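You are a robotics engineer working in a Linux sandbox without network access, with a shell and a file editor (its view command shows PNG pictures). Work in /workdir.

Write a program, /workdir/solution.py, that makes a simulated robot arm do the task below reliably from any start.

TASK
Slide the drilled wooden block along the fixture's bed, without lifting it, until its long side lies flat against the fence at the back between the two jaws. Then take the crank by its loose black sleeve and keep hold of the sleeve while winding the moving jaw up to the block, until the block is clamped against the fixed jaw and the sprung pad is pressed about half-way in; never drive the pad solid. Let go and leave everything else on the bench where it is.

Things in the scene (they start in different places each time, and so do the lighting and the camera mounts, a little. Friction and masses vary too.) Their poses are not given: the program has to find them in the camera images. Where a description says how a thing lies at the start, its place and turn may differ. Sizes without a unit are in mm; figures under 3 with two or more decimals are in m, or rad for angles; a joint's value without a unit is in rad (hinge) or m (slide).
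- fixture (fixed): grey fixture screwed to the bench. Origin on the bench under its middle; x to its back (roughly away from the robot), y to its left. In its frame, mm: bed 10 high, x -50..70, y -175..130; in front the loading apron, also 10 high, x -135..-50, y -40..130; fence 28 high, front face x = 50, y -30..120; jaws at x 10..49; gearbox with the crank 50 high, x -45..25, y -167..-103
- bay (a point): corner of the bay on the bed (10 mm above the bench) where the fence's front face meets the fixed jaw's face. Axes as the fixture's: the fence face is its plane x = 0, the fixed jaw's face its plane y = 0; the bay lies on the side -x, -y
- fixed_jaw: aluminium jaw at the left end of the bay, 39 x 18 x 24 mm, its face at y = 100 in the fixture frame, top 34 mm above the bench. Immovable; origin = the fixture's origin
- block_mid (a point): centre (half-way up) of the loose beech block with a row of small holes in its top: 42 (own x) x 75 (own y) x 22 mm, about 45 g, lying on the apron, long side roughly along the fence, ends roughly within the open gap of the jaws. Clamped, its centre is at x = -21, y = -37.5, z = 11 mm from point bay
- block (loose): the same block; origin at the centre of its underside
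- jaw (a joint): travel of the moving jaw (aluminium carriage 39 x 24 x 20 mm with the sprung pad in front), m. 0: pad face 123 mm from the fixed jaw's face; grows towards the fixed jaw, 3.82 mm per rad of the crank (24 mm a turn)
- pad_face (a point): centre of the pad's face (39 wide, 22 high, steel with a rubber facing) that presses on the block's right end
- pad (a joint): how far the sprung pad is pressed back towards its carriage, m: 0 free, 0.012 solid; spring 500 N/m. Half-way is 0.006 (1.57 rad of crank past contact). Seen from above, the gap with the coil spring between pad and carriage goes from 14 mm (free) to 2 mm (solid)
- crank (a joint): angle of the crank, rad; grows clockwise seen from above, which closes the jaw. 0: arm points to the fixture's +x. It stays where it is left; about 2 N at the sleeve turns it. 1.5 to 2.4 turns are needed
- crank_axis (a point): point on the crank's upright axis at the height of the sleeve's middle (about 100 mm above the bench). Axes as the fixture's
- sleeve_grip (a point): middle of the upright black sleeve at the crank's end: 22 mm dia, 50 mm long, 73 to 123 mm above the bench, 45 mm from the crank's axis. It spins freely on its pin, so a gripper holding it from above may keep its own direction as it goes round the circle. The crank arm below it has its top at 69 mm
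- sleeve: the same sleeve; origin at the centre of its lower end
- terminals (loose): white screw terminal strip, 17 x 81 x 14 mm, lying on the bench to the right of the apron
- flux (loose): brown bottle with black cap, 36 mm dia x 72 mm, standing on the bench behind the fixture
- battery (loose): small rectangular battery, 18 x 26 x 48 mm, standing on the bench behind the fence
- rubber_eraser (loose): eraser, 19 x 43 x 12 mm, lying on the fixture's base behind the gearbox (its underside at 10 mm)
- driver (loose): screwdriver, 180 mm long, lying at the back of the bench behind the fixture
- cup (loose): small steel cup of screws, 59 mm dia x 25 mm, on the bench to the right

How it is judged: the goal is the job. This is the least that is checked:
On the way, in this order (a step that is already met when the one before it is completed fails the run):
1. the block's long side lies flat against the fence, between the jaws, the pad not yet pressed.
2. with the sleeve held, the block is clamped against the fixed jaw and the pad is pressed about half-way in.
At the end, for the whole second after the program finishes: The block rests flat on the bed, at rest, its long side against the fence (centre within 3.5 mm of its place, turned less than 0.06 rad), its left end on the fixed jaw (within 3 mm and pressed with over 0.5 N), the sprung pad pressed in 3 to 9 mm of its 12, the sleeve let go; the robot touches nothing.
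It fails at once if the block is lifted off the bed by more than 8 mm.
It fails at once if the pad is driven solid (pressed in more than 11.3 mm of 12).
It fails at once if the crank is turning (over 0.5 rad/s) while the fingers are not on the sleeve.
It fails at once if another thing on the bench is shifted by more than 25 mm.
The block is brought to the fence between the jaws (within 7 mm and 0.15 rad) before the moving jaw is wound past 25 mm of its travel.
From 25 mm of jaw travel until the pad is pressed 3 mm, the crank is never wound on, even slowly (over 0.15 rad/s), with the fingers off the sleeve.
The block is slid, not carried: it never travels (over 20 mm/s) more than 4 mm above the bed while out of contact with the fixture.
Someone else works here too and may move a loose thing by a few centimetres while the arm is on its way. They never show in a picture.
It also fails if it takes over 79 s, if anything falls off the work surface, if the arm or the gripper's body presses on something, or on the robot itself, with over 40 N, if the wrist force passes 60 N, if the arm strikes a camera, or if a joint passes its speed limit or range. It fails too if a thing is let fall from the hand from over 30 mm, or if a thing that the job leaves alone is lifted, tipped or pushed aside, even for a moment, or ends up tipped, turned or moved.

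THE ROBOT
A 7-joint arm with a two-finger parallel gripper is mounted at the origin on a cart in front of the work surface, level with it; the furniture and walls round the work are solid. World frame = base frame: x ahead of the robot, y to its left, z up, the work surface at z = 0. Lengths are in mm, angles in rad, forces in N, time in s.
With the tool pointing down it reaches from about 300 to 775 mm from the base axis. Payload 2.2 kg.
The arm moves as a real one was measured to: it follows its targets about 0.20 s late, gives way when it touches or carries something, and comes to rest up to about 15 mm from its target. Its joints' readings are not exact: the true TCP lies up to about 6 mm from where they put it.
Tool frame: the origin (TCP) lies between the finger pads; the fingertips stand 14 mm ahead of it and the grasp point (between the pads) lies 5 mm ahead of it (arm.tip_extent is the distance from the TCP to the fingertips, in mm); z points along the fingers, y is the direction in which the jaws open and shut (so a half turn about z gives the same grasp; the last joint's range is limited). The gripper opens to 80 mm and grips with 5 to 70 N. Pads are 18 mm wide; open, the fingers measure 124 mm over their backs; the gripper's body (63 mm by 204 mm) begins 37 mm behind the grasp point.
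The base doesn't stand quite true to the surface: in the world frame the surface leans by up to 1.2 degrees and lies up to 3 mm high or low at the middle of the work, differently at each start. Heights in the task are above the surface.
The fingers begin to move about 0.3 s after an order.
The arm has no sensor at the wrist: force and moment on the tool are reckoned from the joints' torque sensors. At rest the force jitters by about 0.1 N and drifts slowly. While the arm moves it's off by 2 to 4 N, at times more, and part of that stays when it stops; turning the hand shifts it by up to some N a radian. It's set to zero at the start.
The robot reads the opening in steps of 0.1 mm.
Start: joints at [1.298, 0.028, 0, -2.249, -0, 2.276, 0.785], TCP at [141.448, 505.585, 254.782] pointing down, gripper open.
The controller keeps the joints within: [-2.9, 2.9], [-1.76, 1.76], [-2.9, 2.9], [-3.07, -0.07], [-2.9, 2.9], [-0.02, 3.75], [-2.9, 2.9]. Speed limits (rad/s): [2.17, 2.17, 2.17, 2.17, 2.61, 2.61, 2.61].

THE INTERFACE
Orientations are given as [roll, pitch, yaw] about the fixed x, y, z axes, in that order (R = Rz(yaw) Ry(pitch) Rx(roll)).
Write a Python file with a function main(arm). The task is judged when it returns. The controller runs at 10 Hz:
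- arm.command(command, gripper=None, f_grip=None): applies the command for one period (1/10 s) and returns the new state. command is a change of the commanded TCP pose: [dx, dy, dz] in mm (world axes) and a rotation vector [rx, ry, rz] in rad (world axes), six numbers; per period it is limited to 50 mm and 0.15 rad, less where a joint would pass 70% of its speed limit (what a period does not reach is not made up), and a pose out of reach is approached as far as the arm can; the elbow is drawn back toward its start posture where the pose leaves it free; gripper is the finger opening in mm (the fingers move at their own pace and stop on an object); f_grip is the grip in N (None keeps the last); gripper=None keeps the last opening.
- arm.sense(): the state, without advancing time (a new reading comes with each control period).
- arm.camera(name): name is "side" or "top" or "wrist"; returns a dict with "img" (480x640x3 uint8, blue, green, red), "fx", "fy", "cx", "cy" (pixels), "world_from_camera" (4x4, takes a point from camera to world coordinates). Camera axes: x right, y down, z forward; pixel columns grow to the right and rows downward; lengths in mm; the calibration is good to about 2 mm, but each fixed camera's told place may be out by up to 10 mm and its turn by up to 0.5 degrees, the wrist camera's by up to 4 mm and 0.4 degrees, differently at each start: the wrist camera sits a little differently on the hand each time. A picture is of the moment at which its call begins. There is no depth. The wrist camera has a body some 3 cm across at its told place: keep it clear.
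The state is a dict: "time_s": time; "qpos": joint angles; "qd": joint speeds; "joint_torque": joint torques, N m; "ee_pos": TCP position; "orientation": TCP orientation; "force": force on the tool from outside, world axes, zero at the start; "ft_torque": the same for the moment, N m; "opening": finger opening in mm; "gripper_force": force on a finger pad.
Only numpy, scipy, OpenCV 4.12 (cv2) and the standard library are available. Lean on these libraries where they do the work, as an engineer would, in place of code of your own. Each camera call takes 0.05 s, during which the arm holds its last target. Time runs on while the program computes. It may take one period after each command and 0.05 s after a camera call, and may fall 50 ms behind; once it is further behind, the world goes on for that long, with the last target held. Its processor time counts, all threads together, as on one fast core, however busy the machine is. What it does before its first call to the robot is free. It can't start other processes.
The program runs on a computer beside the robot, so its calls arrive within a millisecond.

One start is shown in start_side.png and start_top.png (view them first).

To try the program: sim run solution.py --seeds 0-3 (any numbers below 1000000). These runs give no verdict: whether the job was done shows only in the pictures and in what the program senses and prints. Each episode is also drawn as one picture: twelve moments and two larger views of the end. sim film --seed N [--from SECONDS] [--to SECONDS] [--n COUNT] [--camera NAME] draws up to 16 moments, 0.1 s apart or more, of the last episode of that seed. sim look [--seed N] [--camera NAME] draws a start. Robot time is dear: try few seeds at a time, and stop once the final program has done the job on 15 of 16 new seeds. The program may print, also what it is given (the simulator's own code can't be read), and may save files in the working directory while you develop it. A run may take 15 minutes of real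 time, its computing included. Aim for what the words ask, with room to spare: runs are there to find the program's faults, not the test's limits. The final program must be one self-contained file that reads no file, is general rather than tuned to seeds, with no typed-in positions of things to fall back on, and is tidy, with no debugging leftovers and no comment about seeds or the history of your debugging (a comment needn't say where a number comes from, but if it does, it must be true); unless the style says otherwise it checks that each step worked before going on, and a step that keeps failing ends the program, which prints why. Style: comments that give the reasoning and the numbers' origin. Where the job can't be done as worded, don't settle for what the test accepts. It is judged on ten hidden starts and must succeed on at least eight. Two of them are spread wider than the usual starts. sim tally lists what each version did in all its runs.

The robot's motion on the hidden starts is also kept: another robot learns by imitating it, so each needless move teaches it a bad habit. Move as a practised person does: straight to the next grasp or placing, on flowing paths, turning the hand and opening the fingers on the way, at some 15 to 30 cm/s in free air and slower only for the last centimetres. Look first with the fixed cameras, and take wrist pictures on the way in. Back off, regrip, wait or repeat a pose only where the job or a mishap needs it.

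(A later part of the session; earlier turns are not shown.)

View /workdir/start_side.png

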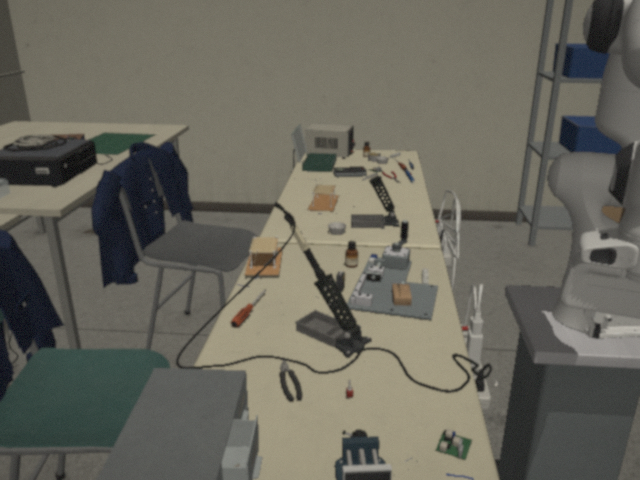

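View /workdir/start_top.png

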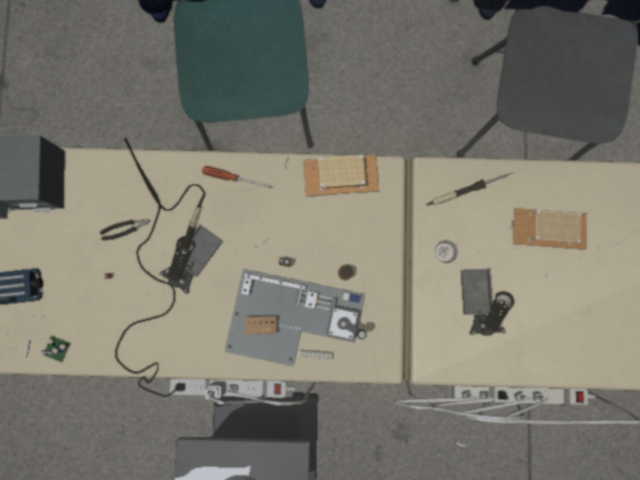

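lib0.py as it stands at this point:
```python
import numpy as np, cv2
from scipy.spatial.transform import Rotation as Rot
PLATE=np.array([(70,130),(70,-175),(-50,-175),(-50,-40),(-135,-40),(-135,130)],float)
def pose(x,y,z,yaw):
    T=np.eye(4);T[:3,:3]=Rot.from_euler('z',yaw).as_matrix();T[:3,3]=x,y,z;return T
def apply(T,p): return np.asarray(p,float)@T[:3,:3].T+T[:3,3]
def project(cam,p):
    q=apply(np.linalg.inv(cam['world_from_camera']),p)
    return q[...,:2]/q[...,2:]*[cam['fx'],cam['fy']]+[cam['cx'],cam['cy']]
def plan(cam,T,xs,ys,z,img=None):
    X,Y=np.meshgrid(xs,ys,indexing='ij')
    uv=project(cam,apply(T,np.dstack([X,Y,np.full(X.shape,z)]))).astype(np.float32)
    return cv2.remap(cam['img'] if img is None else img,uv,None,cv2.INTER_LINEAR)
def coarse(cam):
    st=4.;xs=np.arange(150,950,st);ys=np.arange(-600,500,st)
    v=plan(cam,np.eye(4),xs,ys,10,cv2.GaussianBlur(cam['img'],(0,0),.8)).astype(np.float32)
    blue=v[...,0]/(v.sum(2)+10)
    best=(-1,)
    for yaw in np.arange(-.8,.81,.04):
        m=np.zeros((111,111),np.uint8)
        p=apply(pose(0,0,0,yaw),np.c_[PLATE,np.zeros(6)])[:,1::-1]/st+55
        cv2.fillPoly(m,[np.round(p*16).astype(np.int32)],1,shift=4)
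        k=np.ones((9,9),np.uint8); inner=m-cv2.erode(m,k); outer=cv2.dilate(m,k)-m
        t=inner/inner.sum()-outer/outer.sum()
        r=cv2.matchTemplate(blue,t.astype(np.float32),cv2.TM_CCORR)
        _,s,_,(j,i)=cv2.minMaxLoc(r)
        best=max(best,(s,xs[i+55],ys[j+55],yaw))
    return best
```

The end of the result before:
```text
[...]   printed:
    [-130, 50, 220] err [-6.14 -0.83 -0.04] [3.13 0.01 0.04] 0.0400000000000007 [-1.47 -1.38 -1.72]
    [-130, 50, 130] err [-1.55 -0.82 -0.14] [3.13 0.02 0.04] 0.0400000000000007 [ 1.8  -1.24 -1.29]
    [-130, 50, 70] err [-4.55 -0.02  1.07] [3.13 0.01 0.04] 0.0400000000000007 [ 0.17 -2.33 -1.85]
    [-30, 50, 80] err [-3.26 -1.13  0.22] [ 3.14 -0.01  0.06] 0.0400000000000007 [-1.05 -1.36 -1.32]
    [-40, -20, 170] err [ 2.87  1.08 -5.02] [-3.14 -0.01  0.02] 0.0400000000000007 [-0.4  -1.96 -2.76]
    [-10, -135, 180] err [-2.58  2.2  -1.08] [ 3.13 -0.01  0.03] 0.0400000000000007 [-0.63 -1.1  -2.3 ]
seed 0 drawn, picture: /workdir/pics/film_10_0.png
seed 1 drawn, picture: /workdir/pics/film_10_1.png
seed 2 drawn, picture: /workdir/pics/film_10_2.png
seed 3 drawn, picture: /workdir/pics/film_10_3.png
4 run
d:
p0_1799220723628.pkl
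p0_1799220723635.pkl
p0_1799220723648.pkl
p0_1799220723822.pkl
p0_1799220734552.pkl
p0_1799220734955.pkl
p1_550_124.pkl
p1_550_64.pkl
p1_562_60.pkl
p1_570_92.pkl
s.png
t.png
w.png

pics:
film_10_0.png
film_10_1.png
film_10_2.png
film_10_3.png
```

```bash
cd /workdir; cat > v2.py <<'E'
from lib0 import *
import pickle,glob,time
d=pickle.load(open('d/p1_562_60.pkl','rb'))
O=[p[0]['img'] for p in d['pics']];print(len(O))
cv2.imwrite('d/t.png',np.vstack([np.hstack(O[i:i+3]) for i in (0,3,6)]))
np.set_printoptions(precision=2, suppress=True,linewidth=150)
for c,s in d['pics']:
    T=np.eye(4);T[:3,:3]=Rot.from_euler('xyz',s['orientation']).as_matrix();T[:3,3]=s['ee_pos']
    H=np.linalg.inv(T)@c['world_from_camera'];print(H[:3,3],Rot.from_matrix(H[:3,:3]).as_euler('xyz',degrees=True))
for c,s in d['log']: print('%.2f'%s['time_s'],c,s['ee_pos']-c[:3],s['orientation'],s['force'],s['opening'])
E
python3 v2.py
```

View /workdir/d/t.png

View /workdir/pics/film_10_1.png

```text
9
[ 66.77 -19.5  -78.42] [-18.28  -0.    89.96]
[ 66.77 -19.5  -78.43] [-18.28  -0.    89.96]
[ 66.76 -19.5  -78.42] [-18.28  -0.    89.96]
[ 66.76 -19.5  -78.42] [-18.28  -0.    89.96]
[ 66.77 -19.5  -78.43] [-18.28  -0.    89.96]
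[ 66.76 -19.5  -78.41] [-18.28  -0.    89.96]
[ 66.77 -19.5  -78.43] [-18.28  -0.    89.96]
[ 66.76 -19.5  -78.42] [-18.28  -0.    89.96]
[ 66.76 -19.5  -78.42] [-18.28  -0.    89.96]
0.15 [142.27 504.59 255.1    1.29] [-0.73  1.18  0.09] [-3.14 -0.    1.3 ] [-0.01  0.08 -0.06] 80.52000000000001
0.25 [144.4  501.15 254.86   1.28] [-2.69  4.58  0.33] [ 3.14 -0.    1.3 ] [-0.33 -0.24 -0.04] 80.52000000000001
0.35 [147.84 495.57 254.46   1.27] [-4.99  9.65  0.54] [ 3.14 -0.    1.3 ] [-0.58 -0.23  0.38] 80.52000000000001
0.45 [152.51 488.   253.91   1.24] [-6.81 15.22 -0.18] [3.14 0.   1.29] [-0.62 -0.57  0.23] 74.36000000000001
0.55 [158.32 478.58 253.24   1.21] [-7.94 20.57 -1.91] [3.14 0.01 1.28] [-0.85 -0.39 -0.61] 64.79
0.65 [165.2  467.44 252.44   1.18] [-8.8  25.14 -3.44] [3.14 0.02 1.25] [ 0.01  0.17 -0.27] 54.89
0.75 [173.05 454.71 251.53   1.14] [-9.77 28.89 -4.05] [3.14 0.02 1.23] [ 0.19  1.14 -1.06] 50.6
0.85 [181.79 440.55 250.51   1.1 ] [-10.84  32.14  -3.81] [3.14 0.03 1.19] [0.4  0.92 0.16] 50.050000000000004
0.95 [191.34 425.08 249.4    1.05] [-11.89  35.05  -3.28] [-3.14  0.03  1.15] [ 0.31 -0.09 -0.24] 50.050000000000004
1.05 [201.61 408.44 248.21   1.  ] [-12.93  37.52  -2.83] [-3.14  0.03  1.11] [ 0.78  0.69 -0.8 ] 50.050000000000004
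1.15 [212.51 390.77 246.95   0.95] [-13.92  39.58  -2.54] [-3.14  0.03  1.06] [ 0.86  0.27 -1.26] 50.050000000000004
1.25 [223.97 372.21 245.62   0.89] [-14.88  41.29  -2.36] [-3.13  0.03  1.01] [ 1.02 -0.41 -0.29] 50.050000000000004
1.35 [235.89 352.9  244.23   0.83] [-15.45  42.5   -2.2 ] [-3.13  0.03  0.95] [ 0.41 -0.73  0.19] 50.050000000000004
1.45 [248.19 332.96 242.8    0.77] [-15.78  43.26  -2.03] [-3.13  0.03  0.9 ] [ 1.19  0.56 -0.69] 50.050000000000004
1.55 [260.79 312.54 241.34   0.71] [-16.01  43.63  -1.82] [-3.14  0.03  0.84] [ 0.85 -0.01 -0.77] 50.050000000000004
1.65 [273.6  291.78 239.85   0.65] [-16.24  43.64  -1.6 ] [-3.14  0.03  0.78] [ 3.08  0.75 -1.54] 50.050000000000004
1.75 [286.54 270.82 238.35   0.58] [-16.45  43.33  -1.33] [-3.14  0.03  0.71] [ 2.42  0.46 -2.28] 50.050000000000004
1.85 [299.52 249.78 236.84   0.52] [-16.68  42.75  -1.06] [-3.14  0.03  0.65] [ 2.52 -0.62 -1.08] 50.050000000000004
1.95 [312.46 228.82 235.34   0.45] [-16.92  41.93  -0.76] [-3.14  0.03  0.59] [ 3.02  0.28 -1.38] 50.050000000000004
2.05 [325.27 208.06 233.85   0.39] [-17.15  40.88  -0.46] [-3.14  0.03  0.52] [ 2.67 -0.46 -1.87] 50.050000000000004
2.15 [337.87 187.64 232.39   0.33] [-17.36  39.7   -0.16] [-3.14  0.03  0.46] [ 1.73 -0.25 -2.5 ] 50.050000000000004
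2.25 [350.18 167.71 230.96   0.27] [-17.53  38.36   0.12] [-3.14  0.03  0.4 ] [ 0.97 -1.08 -0.88] 50.050000000000004
2.35 [362.1  148.39 229.57   0.21] [-17.68  36.88   0.5 ] [-3.14  0.03  0.33] [ 2.49 -2.28 -2.02] 50.050000000000004
2.45 [373.55 129.83 228.24   0.15] [-18.27  35.16   1.55] [-3.14  0.03  0.27] [ 2.24 -1.5  -1.02] 50.050000000000004
2.55 [384.46 112.16 226.98   0.1 ] [-19.61  33.12   2.73] [-3.13  0.02  0.22] [ 3.07 -2.71 -0.89] 50.050000000000004
2.65 [394.73  95.52 225.78   0.05] [-21.63  30.9    3.34] [-3.13  0.02  0.16] [ 3.9  -2.75 -0.98] 50.050000000000004
2.75 [404.27  80.05 224.67  -0.  ] [-23.59  28.49   3.17] [-3.12  0.02  0.11] [ 2.1 -3.3 -1.1] 50.050000000000004
2.85 [413.01  65.89 223.66  -0.04] [-24.28  26.07   3.13] [-3.13  0.01  0.06] [ 2.15 -4.08 -0.83] 50.050000000000004
3.00 [420.87  53.17 222.75  -0.08] [-20.03  17.16   2.87] [-3.13  0.01 -0.  ] [ 3.63 -3.59 -0.94] 50.050000000000004
3.10 [427.74  42.03 221.95  -0.12] [-20.52  18.13   2.82] [-3.13  0.01 -0.03] [ 4.27 -2.61 -1.25] 50.050000000000004
3.20 [433.56  32.6  221.27  -0.15] [-19.88  17.57   2.75] [-3.14  0.01 -0.06] [ 3.25 -3.83 -1.1 ] 50.050000000000004
3.30 [438.23  25.03 220.73  -0.17] [-18.17  14.61   2.58] [ 3.14  0.01 -0.09] [ 2.85 -3.55 -0.62] 50.050000000000004
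3.45 [441.67  19.46 220.33  -0.19] [-13.54   6.15   1.85] [ 3.13  0.01 -0.13] [ 1.79 -4.28 -0.24] 50.050000000000004
3.55 [443.8   16.01 220.08  -0.2 ] [-12.08   3.85   1.29] [ 3.13  0.01 -0.15] [ 1.29 -2.96 -0.36] 50.050000000000004
3.65 [444.52  14.83 220.    -0.2 ] [-9.91  0.53  0.74] [ 3.13  0.01 -0.16] [ 1.67 -3.68 -1.19] 50.050000000000004
3.75 [444.52  14.83 220.    -0.2 ] [-7.79 -2.66  0.28] [ 3.13  0.01 -0.17] [ 1.84 -3.58 -1.88] 50.050000000000004
3.85 [444.52  14.83 220.    -0.2 ] [-6.63 -3.92 -0.05] [ 3.13  0.01 -0.18] [ 1.71 -4.15 -1.08] 50.050000000000004
3.95 [444.52  14.83 220.    -0.2 ] [-6.18 -3.81 -0.27] [ 3.13  0.01 -0.18] [ 1.66 -3.92 -1.17] 50.050000000000004
4.05 [444.52  14.83 220.    -0.2 ] [-6.07 -3.32 -0.37] [ 3.13  0.01 -0.18] [ 1.58 -3.7  -1.22] 50.050000000000004
4.15 [444.52  14.83 220.    -0.2 ] [-6.07 -3.02 -0.38] [ 3.13  0.01 -0.18] [ 1.42 -3.37 -0.88] 50.050000000000004
4.25 [444.52  14.83 220.    -0.2 ] [-6.06 -2.93 -0.32] [ 3.12  0.01 -0.18] [ 1.89 -3.57 -0.93] 50.050000000000004
4.35 [444.52  14.83 220.    -0.2 ] [-6.05 -2.95 -0.26] [ 3.12  0.01 -0.18] [ 1.72 -3.86 -1.03] 50.050000000000004
4.45 [444.52  14.83 220.    -0.2 ] [-6.05 -2.97 -0.22] [ 3.12  0.01 -0.18] [ 1.75 -3.64 -1.26] 50.050000000000004
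4.60 [444.52  14.83 217.48  -0.2 ] [-6.06 -2.97  2.3 ] [ 3.12  0.01 -0.18] [ 1.84 -3.67 -1.15] 50.050000000000004
4.70 [444.52  14.83 210.64  -0.2 ] [-5.84 -2.91  8.76] [ 3.12  0.01 -0.19] [ 1.48 -3.54 -0.7 ] 50.050000000000004
4.80 [444.52  14.83 200.56  -0.2 ] [-4.95 -2.73 17.02] [ 3.12  0.01 -0.19] [ 1.56 -3.78 -0.79] 50.050000000000004
4.90 [444.52  14.83 188.32  -0.2 ] [-3.38 -2.46 24.63] [ 3.12  0.   -0.19] [ 1.85 -3.88 -0.59] 50.050000000000004
5.00 [444.52  14.83 175.    -0.2 ] [-1.96 -2.04 29.56] [ 3.12  0.   -0.19] [ 1.51 -4.05 -0.87] 50.050000000000004
5.10 [444.52  14.83 161.68  -0.2 ] [-1.45 -1.53 31.06] [ 3.12  0.   -0.2 ] [ 1.88 -4.35 -0.32] 50.050000000000004
5.25 [444.52  14.83 149.44  -0.2 ] [-1.78 -1.1  23.32] [ 3.12  0.01 -0.2 ] [ 1.49 -5.45 -0.59] 50.050000000000004
5.35 [444.52  14.83 139.36  -0.2 ] [-1.61 -1.07 22.47] [ 3.12  0.01 -0.2 ] [ 2.31 -3.85 -0.32] 50.050000000000004
5.45 [444.52  14.83 132.52  -0.2 ] [-1.25 -1.02 19.3 ] [ 3.12  0.01 -0.2 ] [ 2.4  -4.76 -0.09] 50.050000000000004
5.55 [444.52  14.83 130.    -0.2 ] [-1.1  -1.08 12.64] [ 3.12  0.01 -0.2 ] [ 2.82 -4.53 -0.57] 50.050000000000004
5.65 [444.52  14.83 130.    -0.2 ] [-1.26 -1.21  5.39] [ 3.12  0.01 -0.2 ] [ 2.01 -4.39 -0.97] 50.050000000000004
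5.75 [444.52  14.83 130.    -0.2 ] [-1.57 -1.38  1.16] [ 3.12  0.01 -0.2 ] [ 2.98 -4.83 -1.09] 50.050000000000004
5.85 [444.52  14.83 130.    -0.2 ] [-1.68 -1.46 -0.19] [ 3.12  0.01 -0.2 ] [ 2.68 -4.4  -1.01] 50.050000000000004
5.95 [444.52  14.83 130.    -0.2 ] [-1.6  -1.48 -0.22] [ 3.12  0.01 -0.2 ] [ 2.9  -4.55 -0.86] 50.050000000000004
6.05 [444.52  14.83 130.    -0.2 ] [-1.54 -1.5  -0.22] [ 3.12  0.01 -0.2 ] [ 2.7  -4.56 -0.73] 50.050000000000004
6.15 [444.52  14.83 130.    -0.2 ] [-1.52 -1.48 -0.24] [ 3.12  0.01 -0.2 ] [ 3.01 -4.47 -0.99] 50.050000000000004
6.25 [444.52  14.83 130.    -0.2 ] [-1.52 -1.43 -0.25] [ 3.12  0.01 -0.2 ] [ 2.77 -4.36 -0.84] 50.050000000000004
6.35 [444.52  14.83 130.    -0.2 ] [-1.53 -1.38 -0.29] [ 3.12  0.01 -0.2 ] [ 2.95 -4.25 -0.78] 50.050000000000004
6.50 [444.52  14.83 128.32  -0.2 ] [-1.53 -1.34  1.37] [ 3.12  0.01 -0.2 ] [ 2.97 -4.21 -0.79] 50.050000000000004
6.60 [444.52  14.83 123.76  -0.2 ] [-1.4  -1.31  5.95] [ 3.12  0.01 -0.2 ] [ 2.88 -4.48 -0.69] 50.050000000000004
6.70 [444.52  14.83 117.04  -0.2 ] [-1.02 -1.23 12.04] [ 3.12  0.01 -0.2 ] [ 2.94 -3.95 -0.6 ] 50.050000000000004
6.80 [444.52  14.83 108.88  -0.2 ] [-0.59 -1.18 17.44] [ 3.12  0.01 -0.2 ] [ 2.11 -3.8  -0.4 ] 50.050000000000004
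6.90 [444.52  14.83 100.    -0.2 ] [-0.37 -1.11 20.87] [ 3.12  0.01 -0.2 ] [ 2.16 -3.7   0.32] 50.050000000000004
7.00 [444.52  14.83  91.12  -0.2 ] [-0.5  -1.02 22.05] [ 3.13  0.01 -0.2 ] [ 1.85 -3.41 -0.78] 50.050000000000004
7.10 [444.52  14.83  82.96  -0.2 ] [-1.05 -0.94 21.15] [ 3.13  0.01 -0.2 ] [ 1.7  -3.29 -0.53] 50.050000000000004
7.20 [444.52  14.83  76.24  -0.2 ] [-1.91 -0.93 18.54] [ 3.13  0.01 -0.2 ] [ 2.64 -2.66 -0.68] 50.050000000000004
7.30 [444.52  14.83  71.68  -0.2 ] [-2.98 -0.99 14.41] [ 3.13  0.01 -0.2 ] [ 3.23 -4.13 -1.29] 50.050000000000004
7.40 [444.52  14.83  70.    -0.2 ] [-4.1  -1.09  8.83] [ 3.12  0.01 -0.2 ] [ 3.1  -4.51 -1.12] 50.050000000000004
7.50 [444.52  14.83  70.    -0.2 ] [-5.06 -1.23  3.72] [ 3.12  0.01 -0.2 ] [ 3.77 -4.57 -1.31] 50.050000000000004
7.60 [444.52  14.83  70.    -0.2 ] [-5.6  -1.33  1.1 ] [ 3.12  0.01 -0.2 ] [ 4.   -4.04 -1.38] 50.050000000000004
7.70 [444.52  14.83  70.    -0.2 ] [-5.53 -1.32  0.54] [ 3.12  0.01 -0.2 ] [ 4.08 -3.88 -1.2 ] 50.050000000000004
7.80 [444.52  14.83  70.    -0.2 ] [-5.11 -1.27  0.74] [ 3.13  0.01 -0.2 ] [ 4.42 -3.5  -1.38] 50.050000000000004
7.90 [444.52  14.83  70.    -0.2 ] [-4.8  -1.2   0.88] [ 3.13  0.01 -0.2 ] [ 4.24 -3.57 -1.35] 50.050000000000004
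8.00 [444.52  14.83  70.    -0.2 ] [-4.7  -1.15  0.92] [ 3.13  0.01 -0.2 ] [ 4.35 -3.59 -1.24] 50.050000000000004
8.10 [444.52  14.83  70.    -0.2 ] [-4.7  -1.11  0.91] [ 3.13  0.01 -0.2 ] [ 4.56 -3.36 -1.13] 50.050000000000004
8.20 [444.52  14.83  70.    -0.2 ] [-4.71 -1.07  0.9 ] [ 3.13  0.01 -0.2 ] [ 4.48 -3.75 -1.26] 50.050000000000004
8.35 [447.27  14.27  70.28  -0.2 ] [-7.45 -0.48  0.6 ] [ 3.13  0.01 -0.2 ] [ 4.12 -3.8  -0.91] 50.050000000000004
8.45 [454.72  12.76  71.04  -0.2 ] [-14.14   0.93   0.22] [ 3.13  0.01 -0.2 ] [ 3.81 -3.4  -0.87] 50.050000000000004
8.55 [465.69  10.54  72.16  -0.2 ] [-21.75   2.67   0.28] [ 3.13  0.01 -0.2 ] [ 3.22 -3.14 -1.28] 50.050000000000004
8.65 [479.02   7.84  73.52  -0.2 ] [-27.77   4.07   0.76] [ 3.13 -0.   -0.21] [ 2.72 -4.05 -0.86] 50.050000000000004
8.75 [493.53   4.9   75.    -0.2 ] [-32.05   4.74   1.23] [ 3.13 -0.01 -0.21] [ 2.76 -3.46 -1.26] 50.050000000000004
8.85 [508.03   1.96  76.48  -0.2 ] [-34.12   4.73   1.85] [ 3.13 -0.01 -0.21] [ 2.45 -3.43 -0.69] 50.050000000000004
8.95 [521.36  -0.75  77.84  -0.2 ] [-33.52   4.21   2.63] [ 3.13 -0.01 -0.21] [ 1.48 -4.5  -0.41] 50.050000000000004
9.05 [532.34  -2.97  78.96  -0.2 ] [-30.39   3.27   3.32] [ 3.13 -0.01 -0.21] [ 1.25 -5.33 -1.04] 50.050000000000004
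9.15 [539.79  -4.48  79.72  -0.2 ] [-24.79   2.01   3.74] [ 3.13 -0.01 -0.21] [ 2.18 -4.51 -0.42] 50.050000000000004
9.25 [542.53  -5.04  80.    -0.2 ] [-16.67   0.39   3.84] [ 3.13 -0.01 -0.21] [ 2.24 -4.75  0.48] 50.050000000000004
9.35 [542.53  -5.04  80.    -0.2 ] [-9.06 -0.98  3.35] [ 3.13 -0.01 -0.21] [ 3.53 -4.36  0.24] 50.050000000000004
9.45 [542.53  -5.04  80.    -0.2 ] [-5.09 -1.45  2.18] [ 3.13 -0.01 -0.21] [ 2.59 -4.37 -0.3 ] 50.050000000000004
9.55 [542.53  -5.04  80.    -0.2 ] [-3.73 -1.3   0.95] [ 3.13 -0.01 -0.21] [ 2.73 -4.57 -0.5 ] 50.050000000000004
9.65 [542.53  -5.04  80.    -0.2 ] [-3.47 -0.93  0.21] [ 3.13 -0.01 -0.21] [ 2.36 -5.03 -0.26] 50.050000000000004
9.75 [542.53  -5.04  80.    -0.2 ] [-3.47 -0.67  0.02] [ 3.13 -0.01 -0.21] [ 2.28 -5.25 -0.38] 50.050000000000004
9.85 [542.53  -5.04  80.    -0.2 ] [-3.4  -0.56  0.06] [ 3.13 -0.01 -0.21] [ 2.68 -5.04 -0.02] 50.050000000000004
9.95 [542.53  -5.04  80.    -0.2 ] [-3.35 -0.56  0.08] [ 3.13 -0.01 -0.21] [ 2.55 -5.18  0.07] 50.050000000000004
10.05 [542.53  -5.04  80.    -0.2 ] [-3.34 -0.55  0.08] [ 3.13 -0.01 -0.21] [ 2.34 -5.34 -0.26] 50.050000000000004
10.20 [541.87  -6.9   82.52  -0.2 ] [-2.66  1.32 -2.44] [ 3.14 -0.01 -0.21] [ 2.45 -5.26 -0.06] 50.050000000000004
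10.30 [540.07 -11.96  89.36  -0.2 ] [-0.81  5.97 -9.21] [ 3.14 -0.01 -0.21] [ 2.63 -5.11 -0.04] 50.050000000000004
10.40 [537.41 -19.43  99.44  -0.2 ] [  2.14  11.43 -18.86] [ 3.14 -0.01 -0.21] [ 2.61 -4.3  -0.39] 50.050000000000004
10.50 [534.19 -28.49 111.68  -0.2 ] [  5.46  15.89 -28.67] [ 3.13 -0.01 -0.21] [ 2.67 -3.47 -1.  ] 50.050000000000004
10.60 [530.68 -38.35 125.    -0.2 ] [  8.98  18.41 -35.18] [ 3.14 -0.   -0.21] [ 2.92 -3.82 -0.71] 50.050000000000004
10.70 [527.17 -48.21 138.32  -0.2 ] [ 12.71  18.92 -37.21] [ 3.14 -0.   -0.21] [ 3.51 -3.87 -0.42] 50.050000000000004
10.80 [523.94 -57.27 150.56  -0.2 ] [ 15.89  17.6  -35.28] [ 3.14 -0.   -0.21] [ 2.67 -3.93 -0.17] 50.050000000000004
10.90 [521.29 -64.73 160.64  -0.2 ] [ 17.39  14.61 -30.55] [ 3.14 -0.   -0.21] [ 2.9  -3.57 -0.01] 50.050000000000004
11.00 [519.49 -69.79 167.48  -0.2 ] [ 16.68  10.37 -23.9 ] [ 3.14 -0.   -0.21] [ 3.34 -3.83 -1.64] 50.050000000000004
11.10 [518.82 -71.65 170.    -0.2 ] [ 14.34   5.14 -15.5 ] [ 3.14 -0.   -0.21] [ 2.26 -5.18 -1.28] 50.050000000000004
11.20 [518.82 -71.65 170.    -0.2 ] [11.71  0.92 -8.08] [-3.14 -0.01 -0.21] [ 1.88 -4.77 -1.59] 50.050000000000004
11.30 [518.82 -71.65 170.    -0.2 ] [ 9.84 -0.4  -4.62] [-3.14 -0.01 -0.21] [ 1.25 -4.85 -1.52] 50.050000000000004
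11.40 [518.82 -71.65 170.    -0.2 ] [ 8.63 -0.29 -4.2 ] [-3.14 -0.01 -0.21] [ 1.14 -4.75 -1.64] 50.050000000000004
11.50 [518.82 -71.65 170.    -0.2 ] [ 7.74 -0.17 -4.91] [-3.14 -0.   -0.21] [ 1.35 -4.4  -2.39] 50.050000000000004
11.60 [518.82 -71.65 170.    -0.2 ] [ 7.26 -0.11 -5.32] [-3.14 -0.   -0.21] [ 1.49 -4.2  -2.04] 50.050000000000004
11.70 [518.82 -71.65 170.    -0.2 ] [ 7.15 -0.1  -5.41] [-3.14 -0.   -0.21] [ 1.58 -4.37 -2.16] 50.050000000000004
11.80 [518.82 -71.65 170.    -0.2 ] [ 7.14 -0.11 -5.41] [-3.14 -0.   -0.21] [ 1.89 -4.33 -1.85] 50.050000000000004
11.90 [518.82 -71.65 170.    -0.2 ] [ 7.14 -0.1  -5.41] [-3.14 -0.   -0.21] [ 1.85 -4.36 -2.13] 50.050000000000004
12.05 [519.01 -74.98 170.28  -0.2 ] [ 6.97  3.27 -5.7 ] [-3.14 -0.   -0.21] [ 1.56 -4.28 -2.08] 50.050000000000004
12.15 [519.51 -84.   171.04  -0.2 ] [ 6.37 11.56 -6.46] [-3.14 -0.   -0.21] [ 2.06 -3.94 -1.99] 50.050000000000004
12.25 [520.24 -97.29 172.16  -0.2 ] [ 5.14 21.38 -7.58] [-3.14 -0.   -0.21] [ 1.68 -2.89 -1.66] 50.050000000000004
12.35 [ 521.13 -113.43  173.52   -0.2 ] [ 3.05 29.53 -8.92] [-3.14 -0.   -0.21] [ 1.43 -2.25 -0.86] 50.050000000000004
12.45 [ 522.1  -130.99  175.     -0.2 ] [ 0.57 34.19 -9.78] [-3.14 -0.   -0.21] [ 1.71 -2.83 -1.41] 50.050000000000004
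12.55 [ 523.07 -148.55  176.48   -0.2 ] [-1.61 34.9  -9.01] [ 3.14 -0.01 -0.21] [ 3.26 -3.18 -0.61] 50.050000000000004
12.65 [ 523.96 -164.69  177.84   -0.2 ] [-3.48 32.57 -6.71] [ 3.14 -0.01 -0.21] [ 3.23 -3.39 -0.84] 50.050000000000004
12.75 [ 524.7  -177.98  178.96   -0.2 ] [-4.99 27.93 -3.7 ] [ 3.14 -0.01 -0.21] [ 2.57 -3.33  0.12] 50.050000000000004
12.85 [ 525.2  -187.    179.72   -0.2 ] [-5.77 21.05 -1.22] [ 3.13 -0.01 -0.21] [ 3.32 -3.96  0.03] 50.050000000000004
12.95 [ 525.38 -190.32  180.     -0.2 ] [-5.76 11.83  0.22] [ 3.13 -0.01 -0.21] [ 3.13 -5.49 -0.1 ] 50.050000000000004
13.05 [ 525.38 -190.32  180.     -0.2 ] [-5.18  3.83  0.59] [ 3.13 -0.01 -0.21] [ 3.77 -5.34 -0.07] 50.050000000000004
13.15 [ 525.38 -190.32  180.     -0.2 ] [-4.43  0.51  0.08] [ 3.13 -0.01 -0.21] [ 3.85 -4.81 -0.03] 50.050000000000004
13.25 [ 525.38 -190.32  180.     -0.2 ] [-3.75  0.19 -0.64] [ 3.13 -0.01 -0.21] [ 3.37 -4.53 -0.08] 50.050000000000004
13.35 [ 525.38 -190.32  180.     -0.2 ] [-3.43  0.37 -1.09] [ 3.13 -0.01 -0.21] [ 3.05 -4.8   0.09] 50.050000000000004
13.45 [ 525.38 -190.32  180.     -0.2 ] [-3.24  0.7  -1.19] [ 3.13 -0.01 -0.21] [ 2.53 -4.51  0.15] 50.050000000000004
13.55 [ 525.38 -190.32  180.     -0.2 ] [-3.04  1.12 -1.15] [ 3.13 -0.01 -0.21] [ 2.65 -4.46 -0.06] 50.050000000000004
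13.65 [ 525.38 -190.32  180.     -0.2 ] [-2.87  1.47 -1.12] [ 3.13 -0.01 -0.21] [ 2.7  -4.65 -0.13] 50.050000000000004
13.75 [ 525.38 -190.32  180.     -0.2 ] [-2.8   1.6  -1.12] [ 3.13 -0.01 -0.21] [ 2.64 -4.84 -0.08] 50.050000000000004
```

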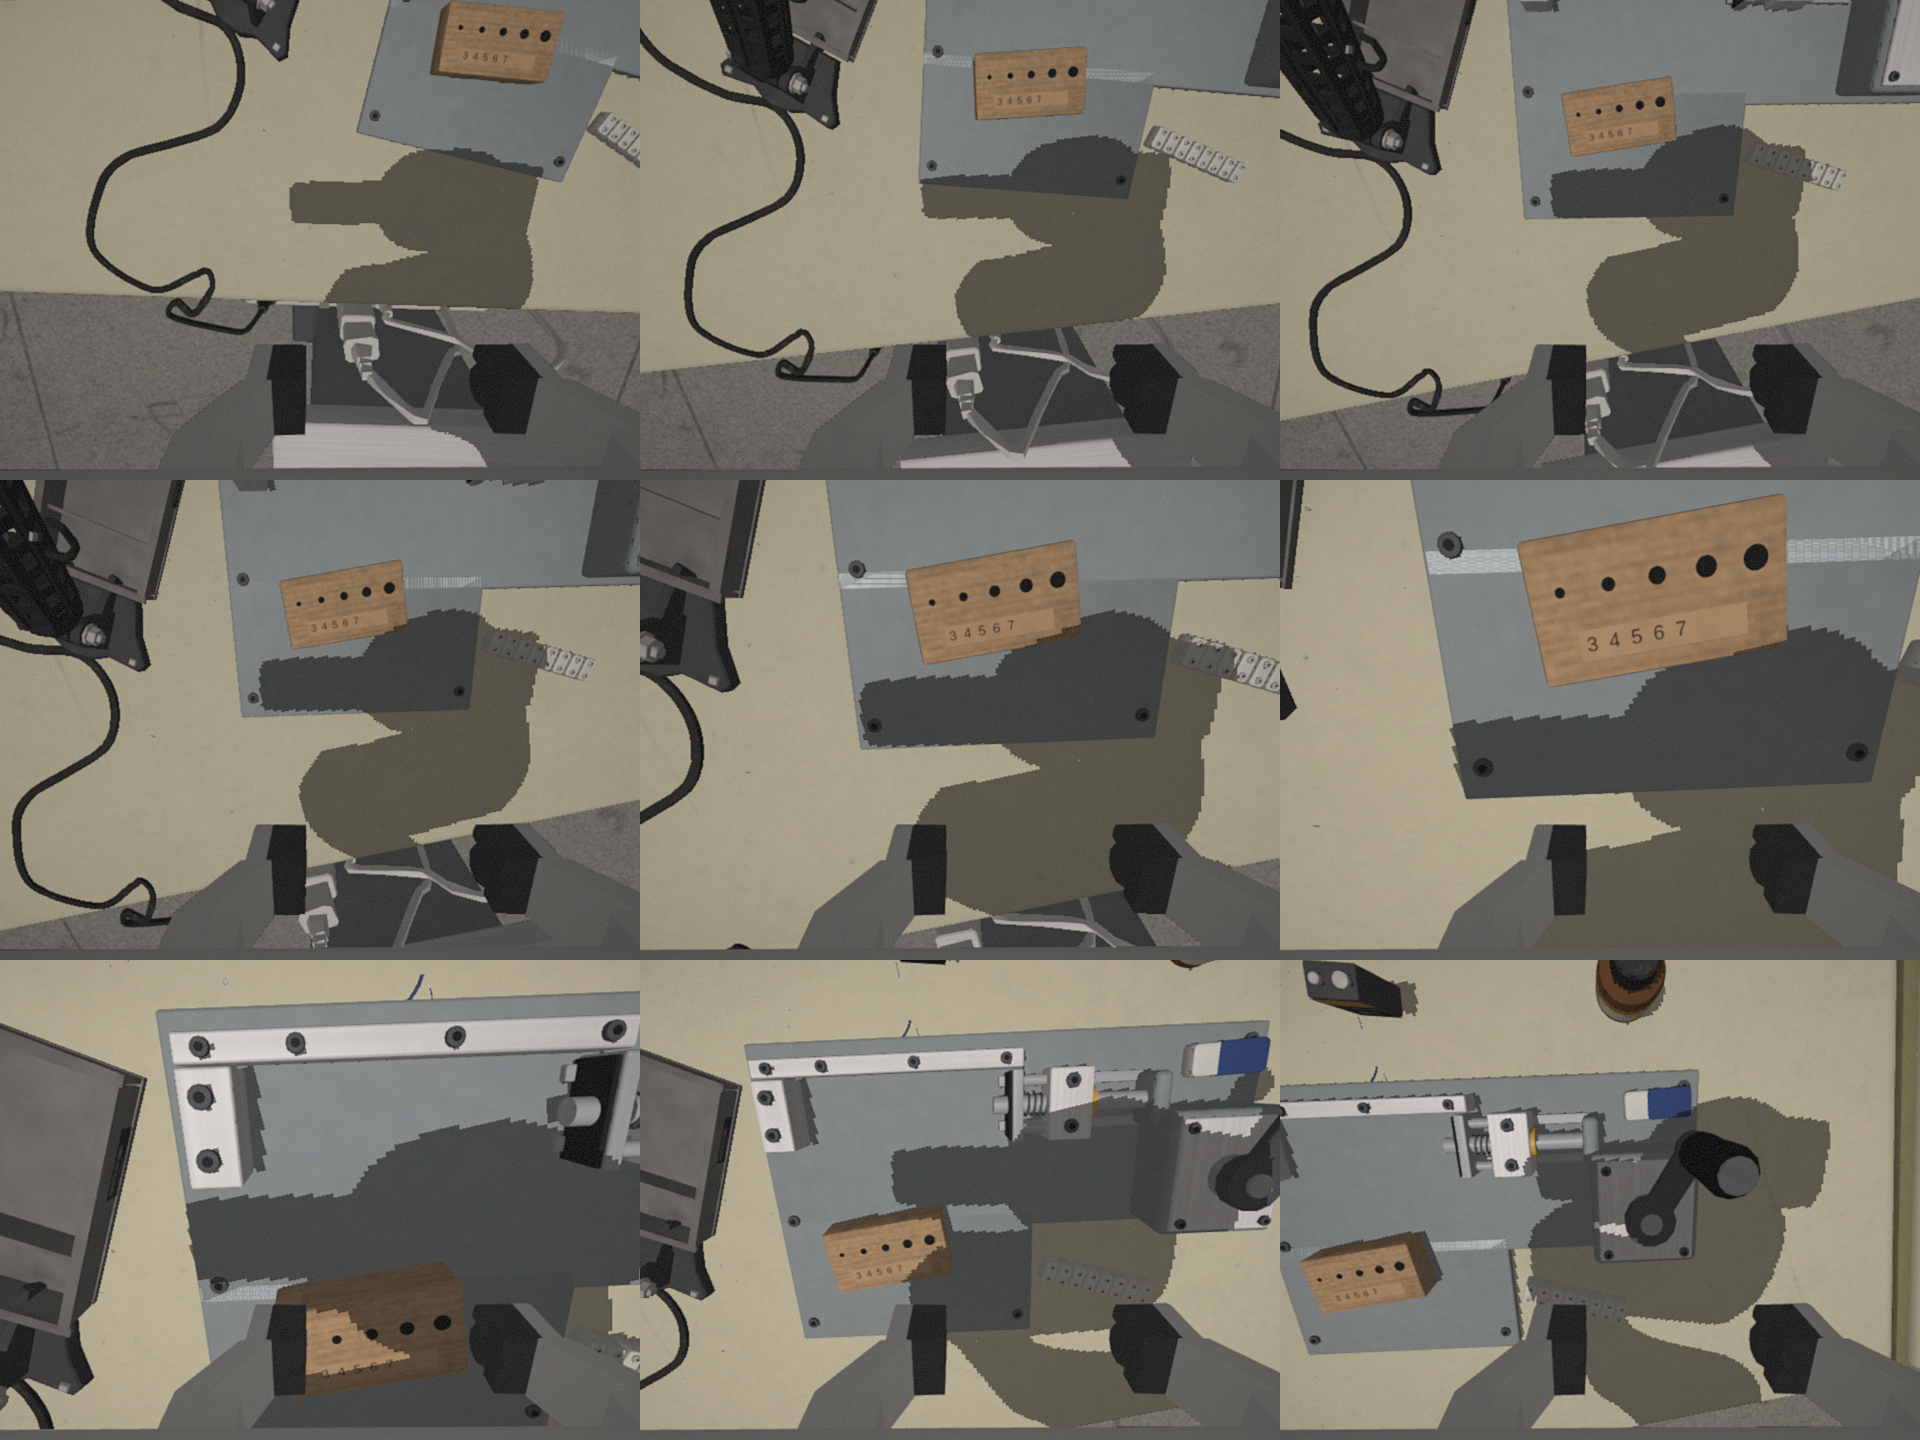

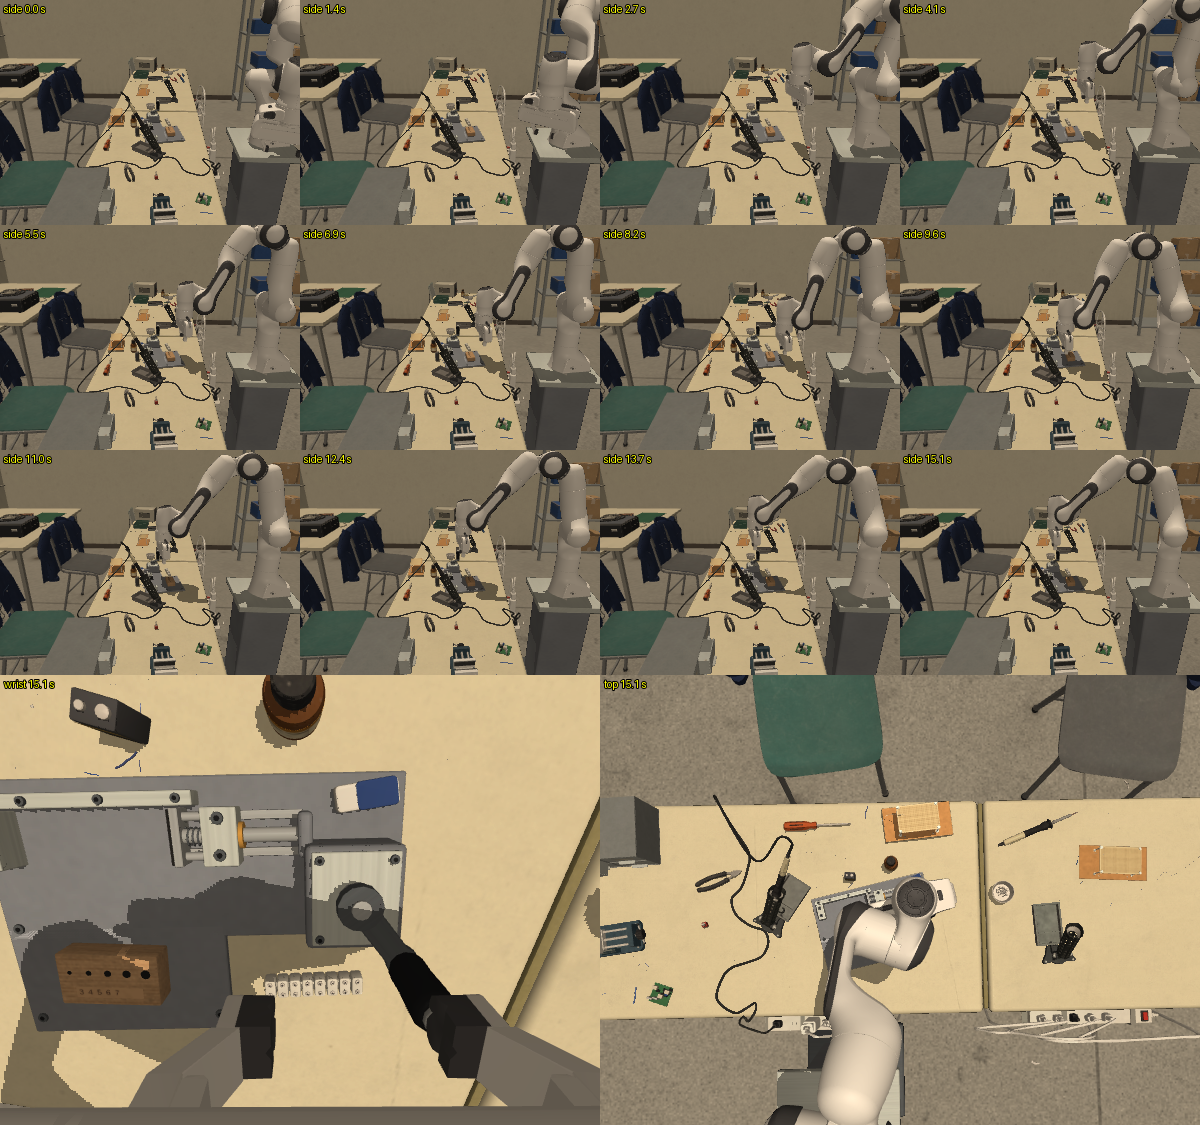

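```bash
cd /workdir; cat > v3.py <<'E'
from lib0 import *
import pickle,glob,time
from scipy.optimize import least_squares
from scipy.ndimage import map_coordinates, gaussian_filter1d
np.set_printoptions(precision=3, suppress=True,linewidth=150)
def nudge(T,x):
    D=np.eye(4);D[:3,:3]=Rot.from_rotvec(x[3:]).as_matrix();D[:3,3]=x[:3];return T@D
def fitplate(cam,F):
    im=cam['img'].astype(np.float32);ch=cv2.GaussianBlur(im[...,0]/(im.sum(2)+3),(0,0),.6)
    for R in (40,15,6,3,3):
        eye=apply(np.linalg.inv(F),cam['world_from_camera'][:3,3]);P=[];N=[]
        for a,b in zip(PLATE,np.roll(PLATE,-1,0)):
            t=(b-a)/np.linalg.norm(b-a);n=np.array([-t[1],t[0]]);z=0 if (eye[:2]-a)@n>0 else 10
            for s in np.arange(4,np.linalg.norm(b-a)-4,2): P.append([*(a+t*s),z]);N.append([*t,0])
        P=np.array(P);N=np.array(N);u=project(cam,apply(F,P));t=project(cam,apply(F,P+N))-u;t/=np.linalg.norm(t,axis=1)[:,None];n=np.c_[t[:,1],-t[:,0]]
        k=np.arange(-R,R+.1,.25);q=u[:,None]+k[None,:,None]*n[:,None]
        pr=map_coordinates(ch,[q[...,1],q[...,0]],order=1,cval=np.nan);g=-gaussian_filter1d(pr,3,order=1,axis=1)
        g=np.nan_to_num(g);j=g.argmax(1);ok=(g.max(1)>.0012)&(u[:,1]<340);m=u+k[j][:,None]*n
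        r=least_squares(lambda x:np.r_[((project(cam,apply(nudge(F,x),P[ok]))-m[ok])*n[ok]).sum(1),x[3:5]*(R*10 if R>6 else 1)],np.zeros(6),loss='cauchy',f_scale=max(R/8,.4),x_scale=[1,1,1,.01,.01,.01])
        F=nudge(F,r.x)
    print(ok.sum(),np.median(abs(r.fun)),F[:3,3],Rot.from_matrix(F[:3,:3]).as_euler('xyz'))
    return F
if __name__=='__main__':
  O=[];FF={}
  for f in sorted(glob.glob('d/p1_*')):
    d=pickle.load(open(f,'rb'));print(f,d['F'][:3,3])
    for i in range(9):
        FF[f,i]=F=fitplate(d['pics'][i][0],d['F'])
  pickle.dump(FF,open('d/FF.pkl','wb'))
  f='d/p1_570_92.pkl';d=pickle.load(open(f,'rb'))
  for z in (10,30):
    v=plan(d['pics'][7][0],FF[f,7],np.arange(80,-140,-.25),np.arange(140,-200,-.25),z)
    for x in range(-140,81,20): cv2.line(v,(0,(80-x)*4),(15,(80-x)*4),(0,0,255));cv2.putText(v,str(x),(15,(80-x)*4+4),0,.4,(0,0,255))
    for y in range(-200,141,20): cv2.line(v,((140-y)*4,0),((140-y)*4,15),(0,0,255));cv2.putText(v,str(y),((140-y)*4,25),0,.4,(0,0,255))
    O.append(v)
  cv2.imwrite('d/t.png',np.vstack(O))
E
python3 v3.py
```

View /workdir/d/t.png

```text
d/p1_550_124.pkl [ 550. -124.    0.]
170 0.014275367868820887 [ 540.067 -124.85    13.909] [ 0.188  0.009 -0.148]
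235 0.24213873144185633 [ 537.074 -130.845   -0.764] [ 0.001 -0.007 -0.139]
261 0.005635669091364288 [ 535.998 -130.364   -0.974] [ 0.007  0.    -0.141]
254 0.0032065487188178005 [ 536.196 -130.145   -1.476] [ 0.007  0.001 -0.141]
215 0.006345946655488136 [ 536.836 -129.496   -0.633] [ 0.009  0.002 -0.14 ]
178 0.007446685700883322 [ 537.442 -128.932   -0.385] [ 0.007  0.002 -0.139]
157 0.004059341303738389 [ 536.831 -131.927    0.511] [ 0.008  0.003 -0.139]
326 0.02513051965653263 [ 534.359 -132.288    0.126] [ 0.009 -0.005 -0.141]
252 0.058471453597880814 [ 531.505 -132.278   -0.429] [ 0.009 -0.004 -0.142]
d/p1_550_64.pkl [550. -64.   0.]
189 0.016756533865446573 [556.502 -75.737  -4.419] [-0.027  0.017  0.252]
229 0.23153134942194278 [554.784 -72.95    0.149] [-0.009  0.012  0.252]
230 0.25679418646683644 [556.431 -73.176   6.762] [0.278 0.019 0.251]
241 0.217888365116839 [554.116 -72.919  -0.476] [-0.008  0.025  0.253]
201 0.24674657698969626 [554.873 -72.371   0.03 ] [-0.007  0.025  0.254]
150 0.0046328557011296265 [555.582 -72.597   0.541] [0.004 0.022 0.251]
164 0.004102730047187178 [556.025 -76.042   1.615] [0.003 0.024 0.251]
330 0.019203656995593517 [553.188 -76.532   1.541] [0.    0.016 0.249]
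254 0.016749980516801093 [549.707 -77.282   2.921] [-0.013  0.016  0.248]
d/p1_562_60.pkl [562. -60.   0.]
179 0.041487707835783684 [554.728 -63.365  -3.532] [-0.205  0.002 -0.166]
231 0.22770043742530843 [553.614 -61.474   3.836] [-0.009  0.001 -0.167]
259 0.006785427727932785 [552.863 -61.926   3.744] [ 0.005  0.01  -0.17 ]
250 0.004099278841105577 [553.046 -61.956   3.846] [ 0.009  0.011 -0.169]
212 0.024903777458123437 [553.633 -61.76    4.365] [ 0.009  0.009 -0.169]
173 0.006241178852656653 [554.041 -61.777   4.889] [ 0.01   0.006 -0.169]
157 0.005649394380840912 [553.342 -65.232   5.833] [ 0.014  0.005 -0.169]
317 0.010249815472595753 [550.765 -64.579   6.159] [ 0.017 -0.013 -0.17 ]
257 0.23803771549389235 [546.913 -66.442  -0.881] [-0.034  0.19  -0.179]
d/p1_570_92.pkl [570. -92.   0.]
182 0.03296901744474194 [571.027 -76.046  10.584] [0.187 0.003 0.072]
239 0.21494322991003428 [568.66  -81.74   -2.561] [-0.01  -0.02   0.085]
258 0.032835508305848755 [567.899 -82.076  -3.008] [-0.002 -0.006  0.084]
255 0.004965895366730537 [568.173 -82.082  -2.625] [-0.    -0.01   0.084]
218 0.02249852415553058 [568.907 -81.728  -2.046] [ 0.    -0.011  0.085]
182 0.021345281373165333 [569.512 -81.722  -1.722] [ 0.004 -0.012  0.084]
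185 0.0015760972475356782 [569.465 -84.963  -0.598] [ 0.004 -0.011  0.084]
314 0.014923573191505923 [566.636 -85.14   -0.48 ] [ 0.002 -0.019  0.082]
253 0.18065258303053192 [563.402 -86.495  -4.38 ] [-0.021  0.071  0.079]
```

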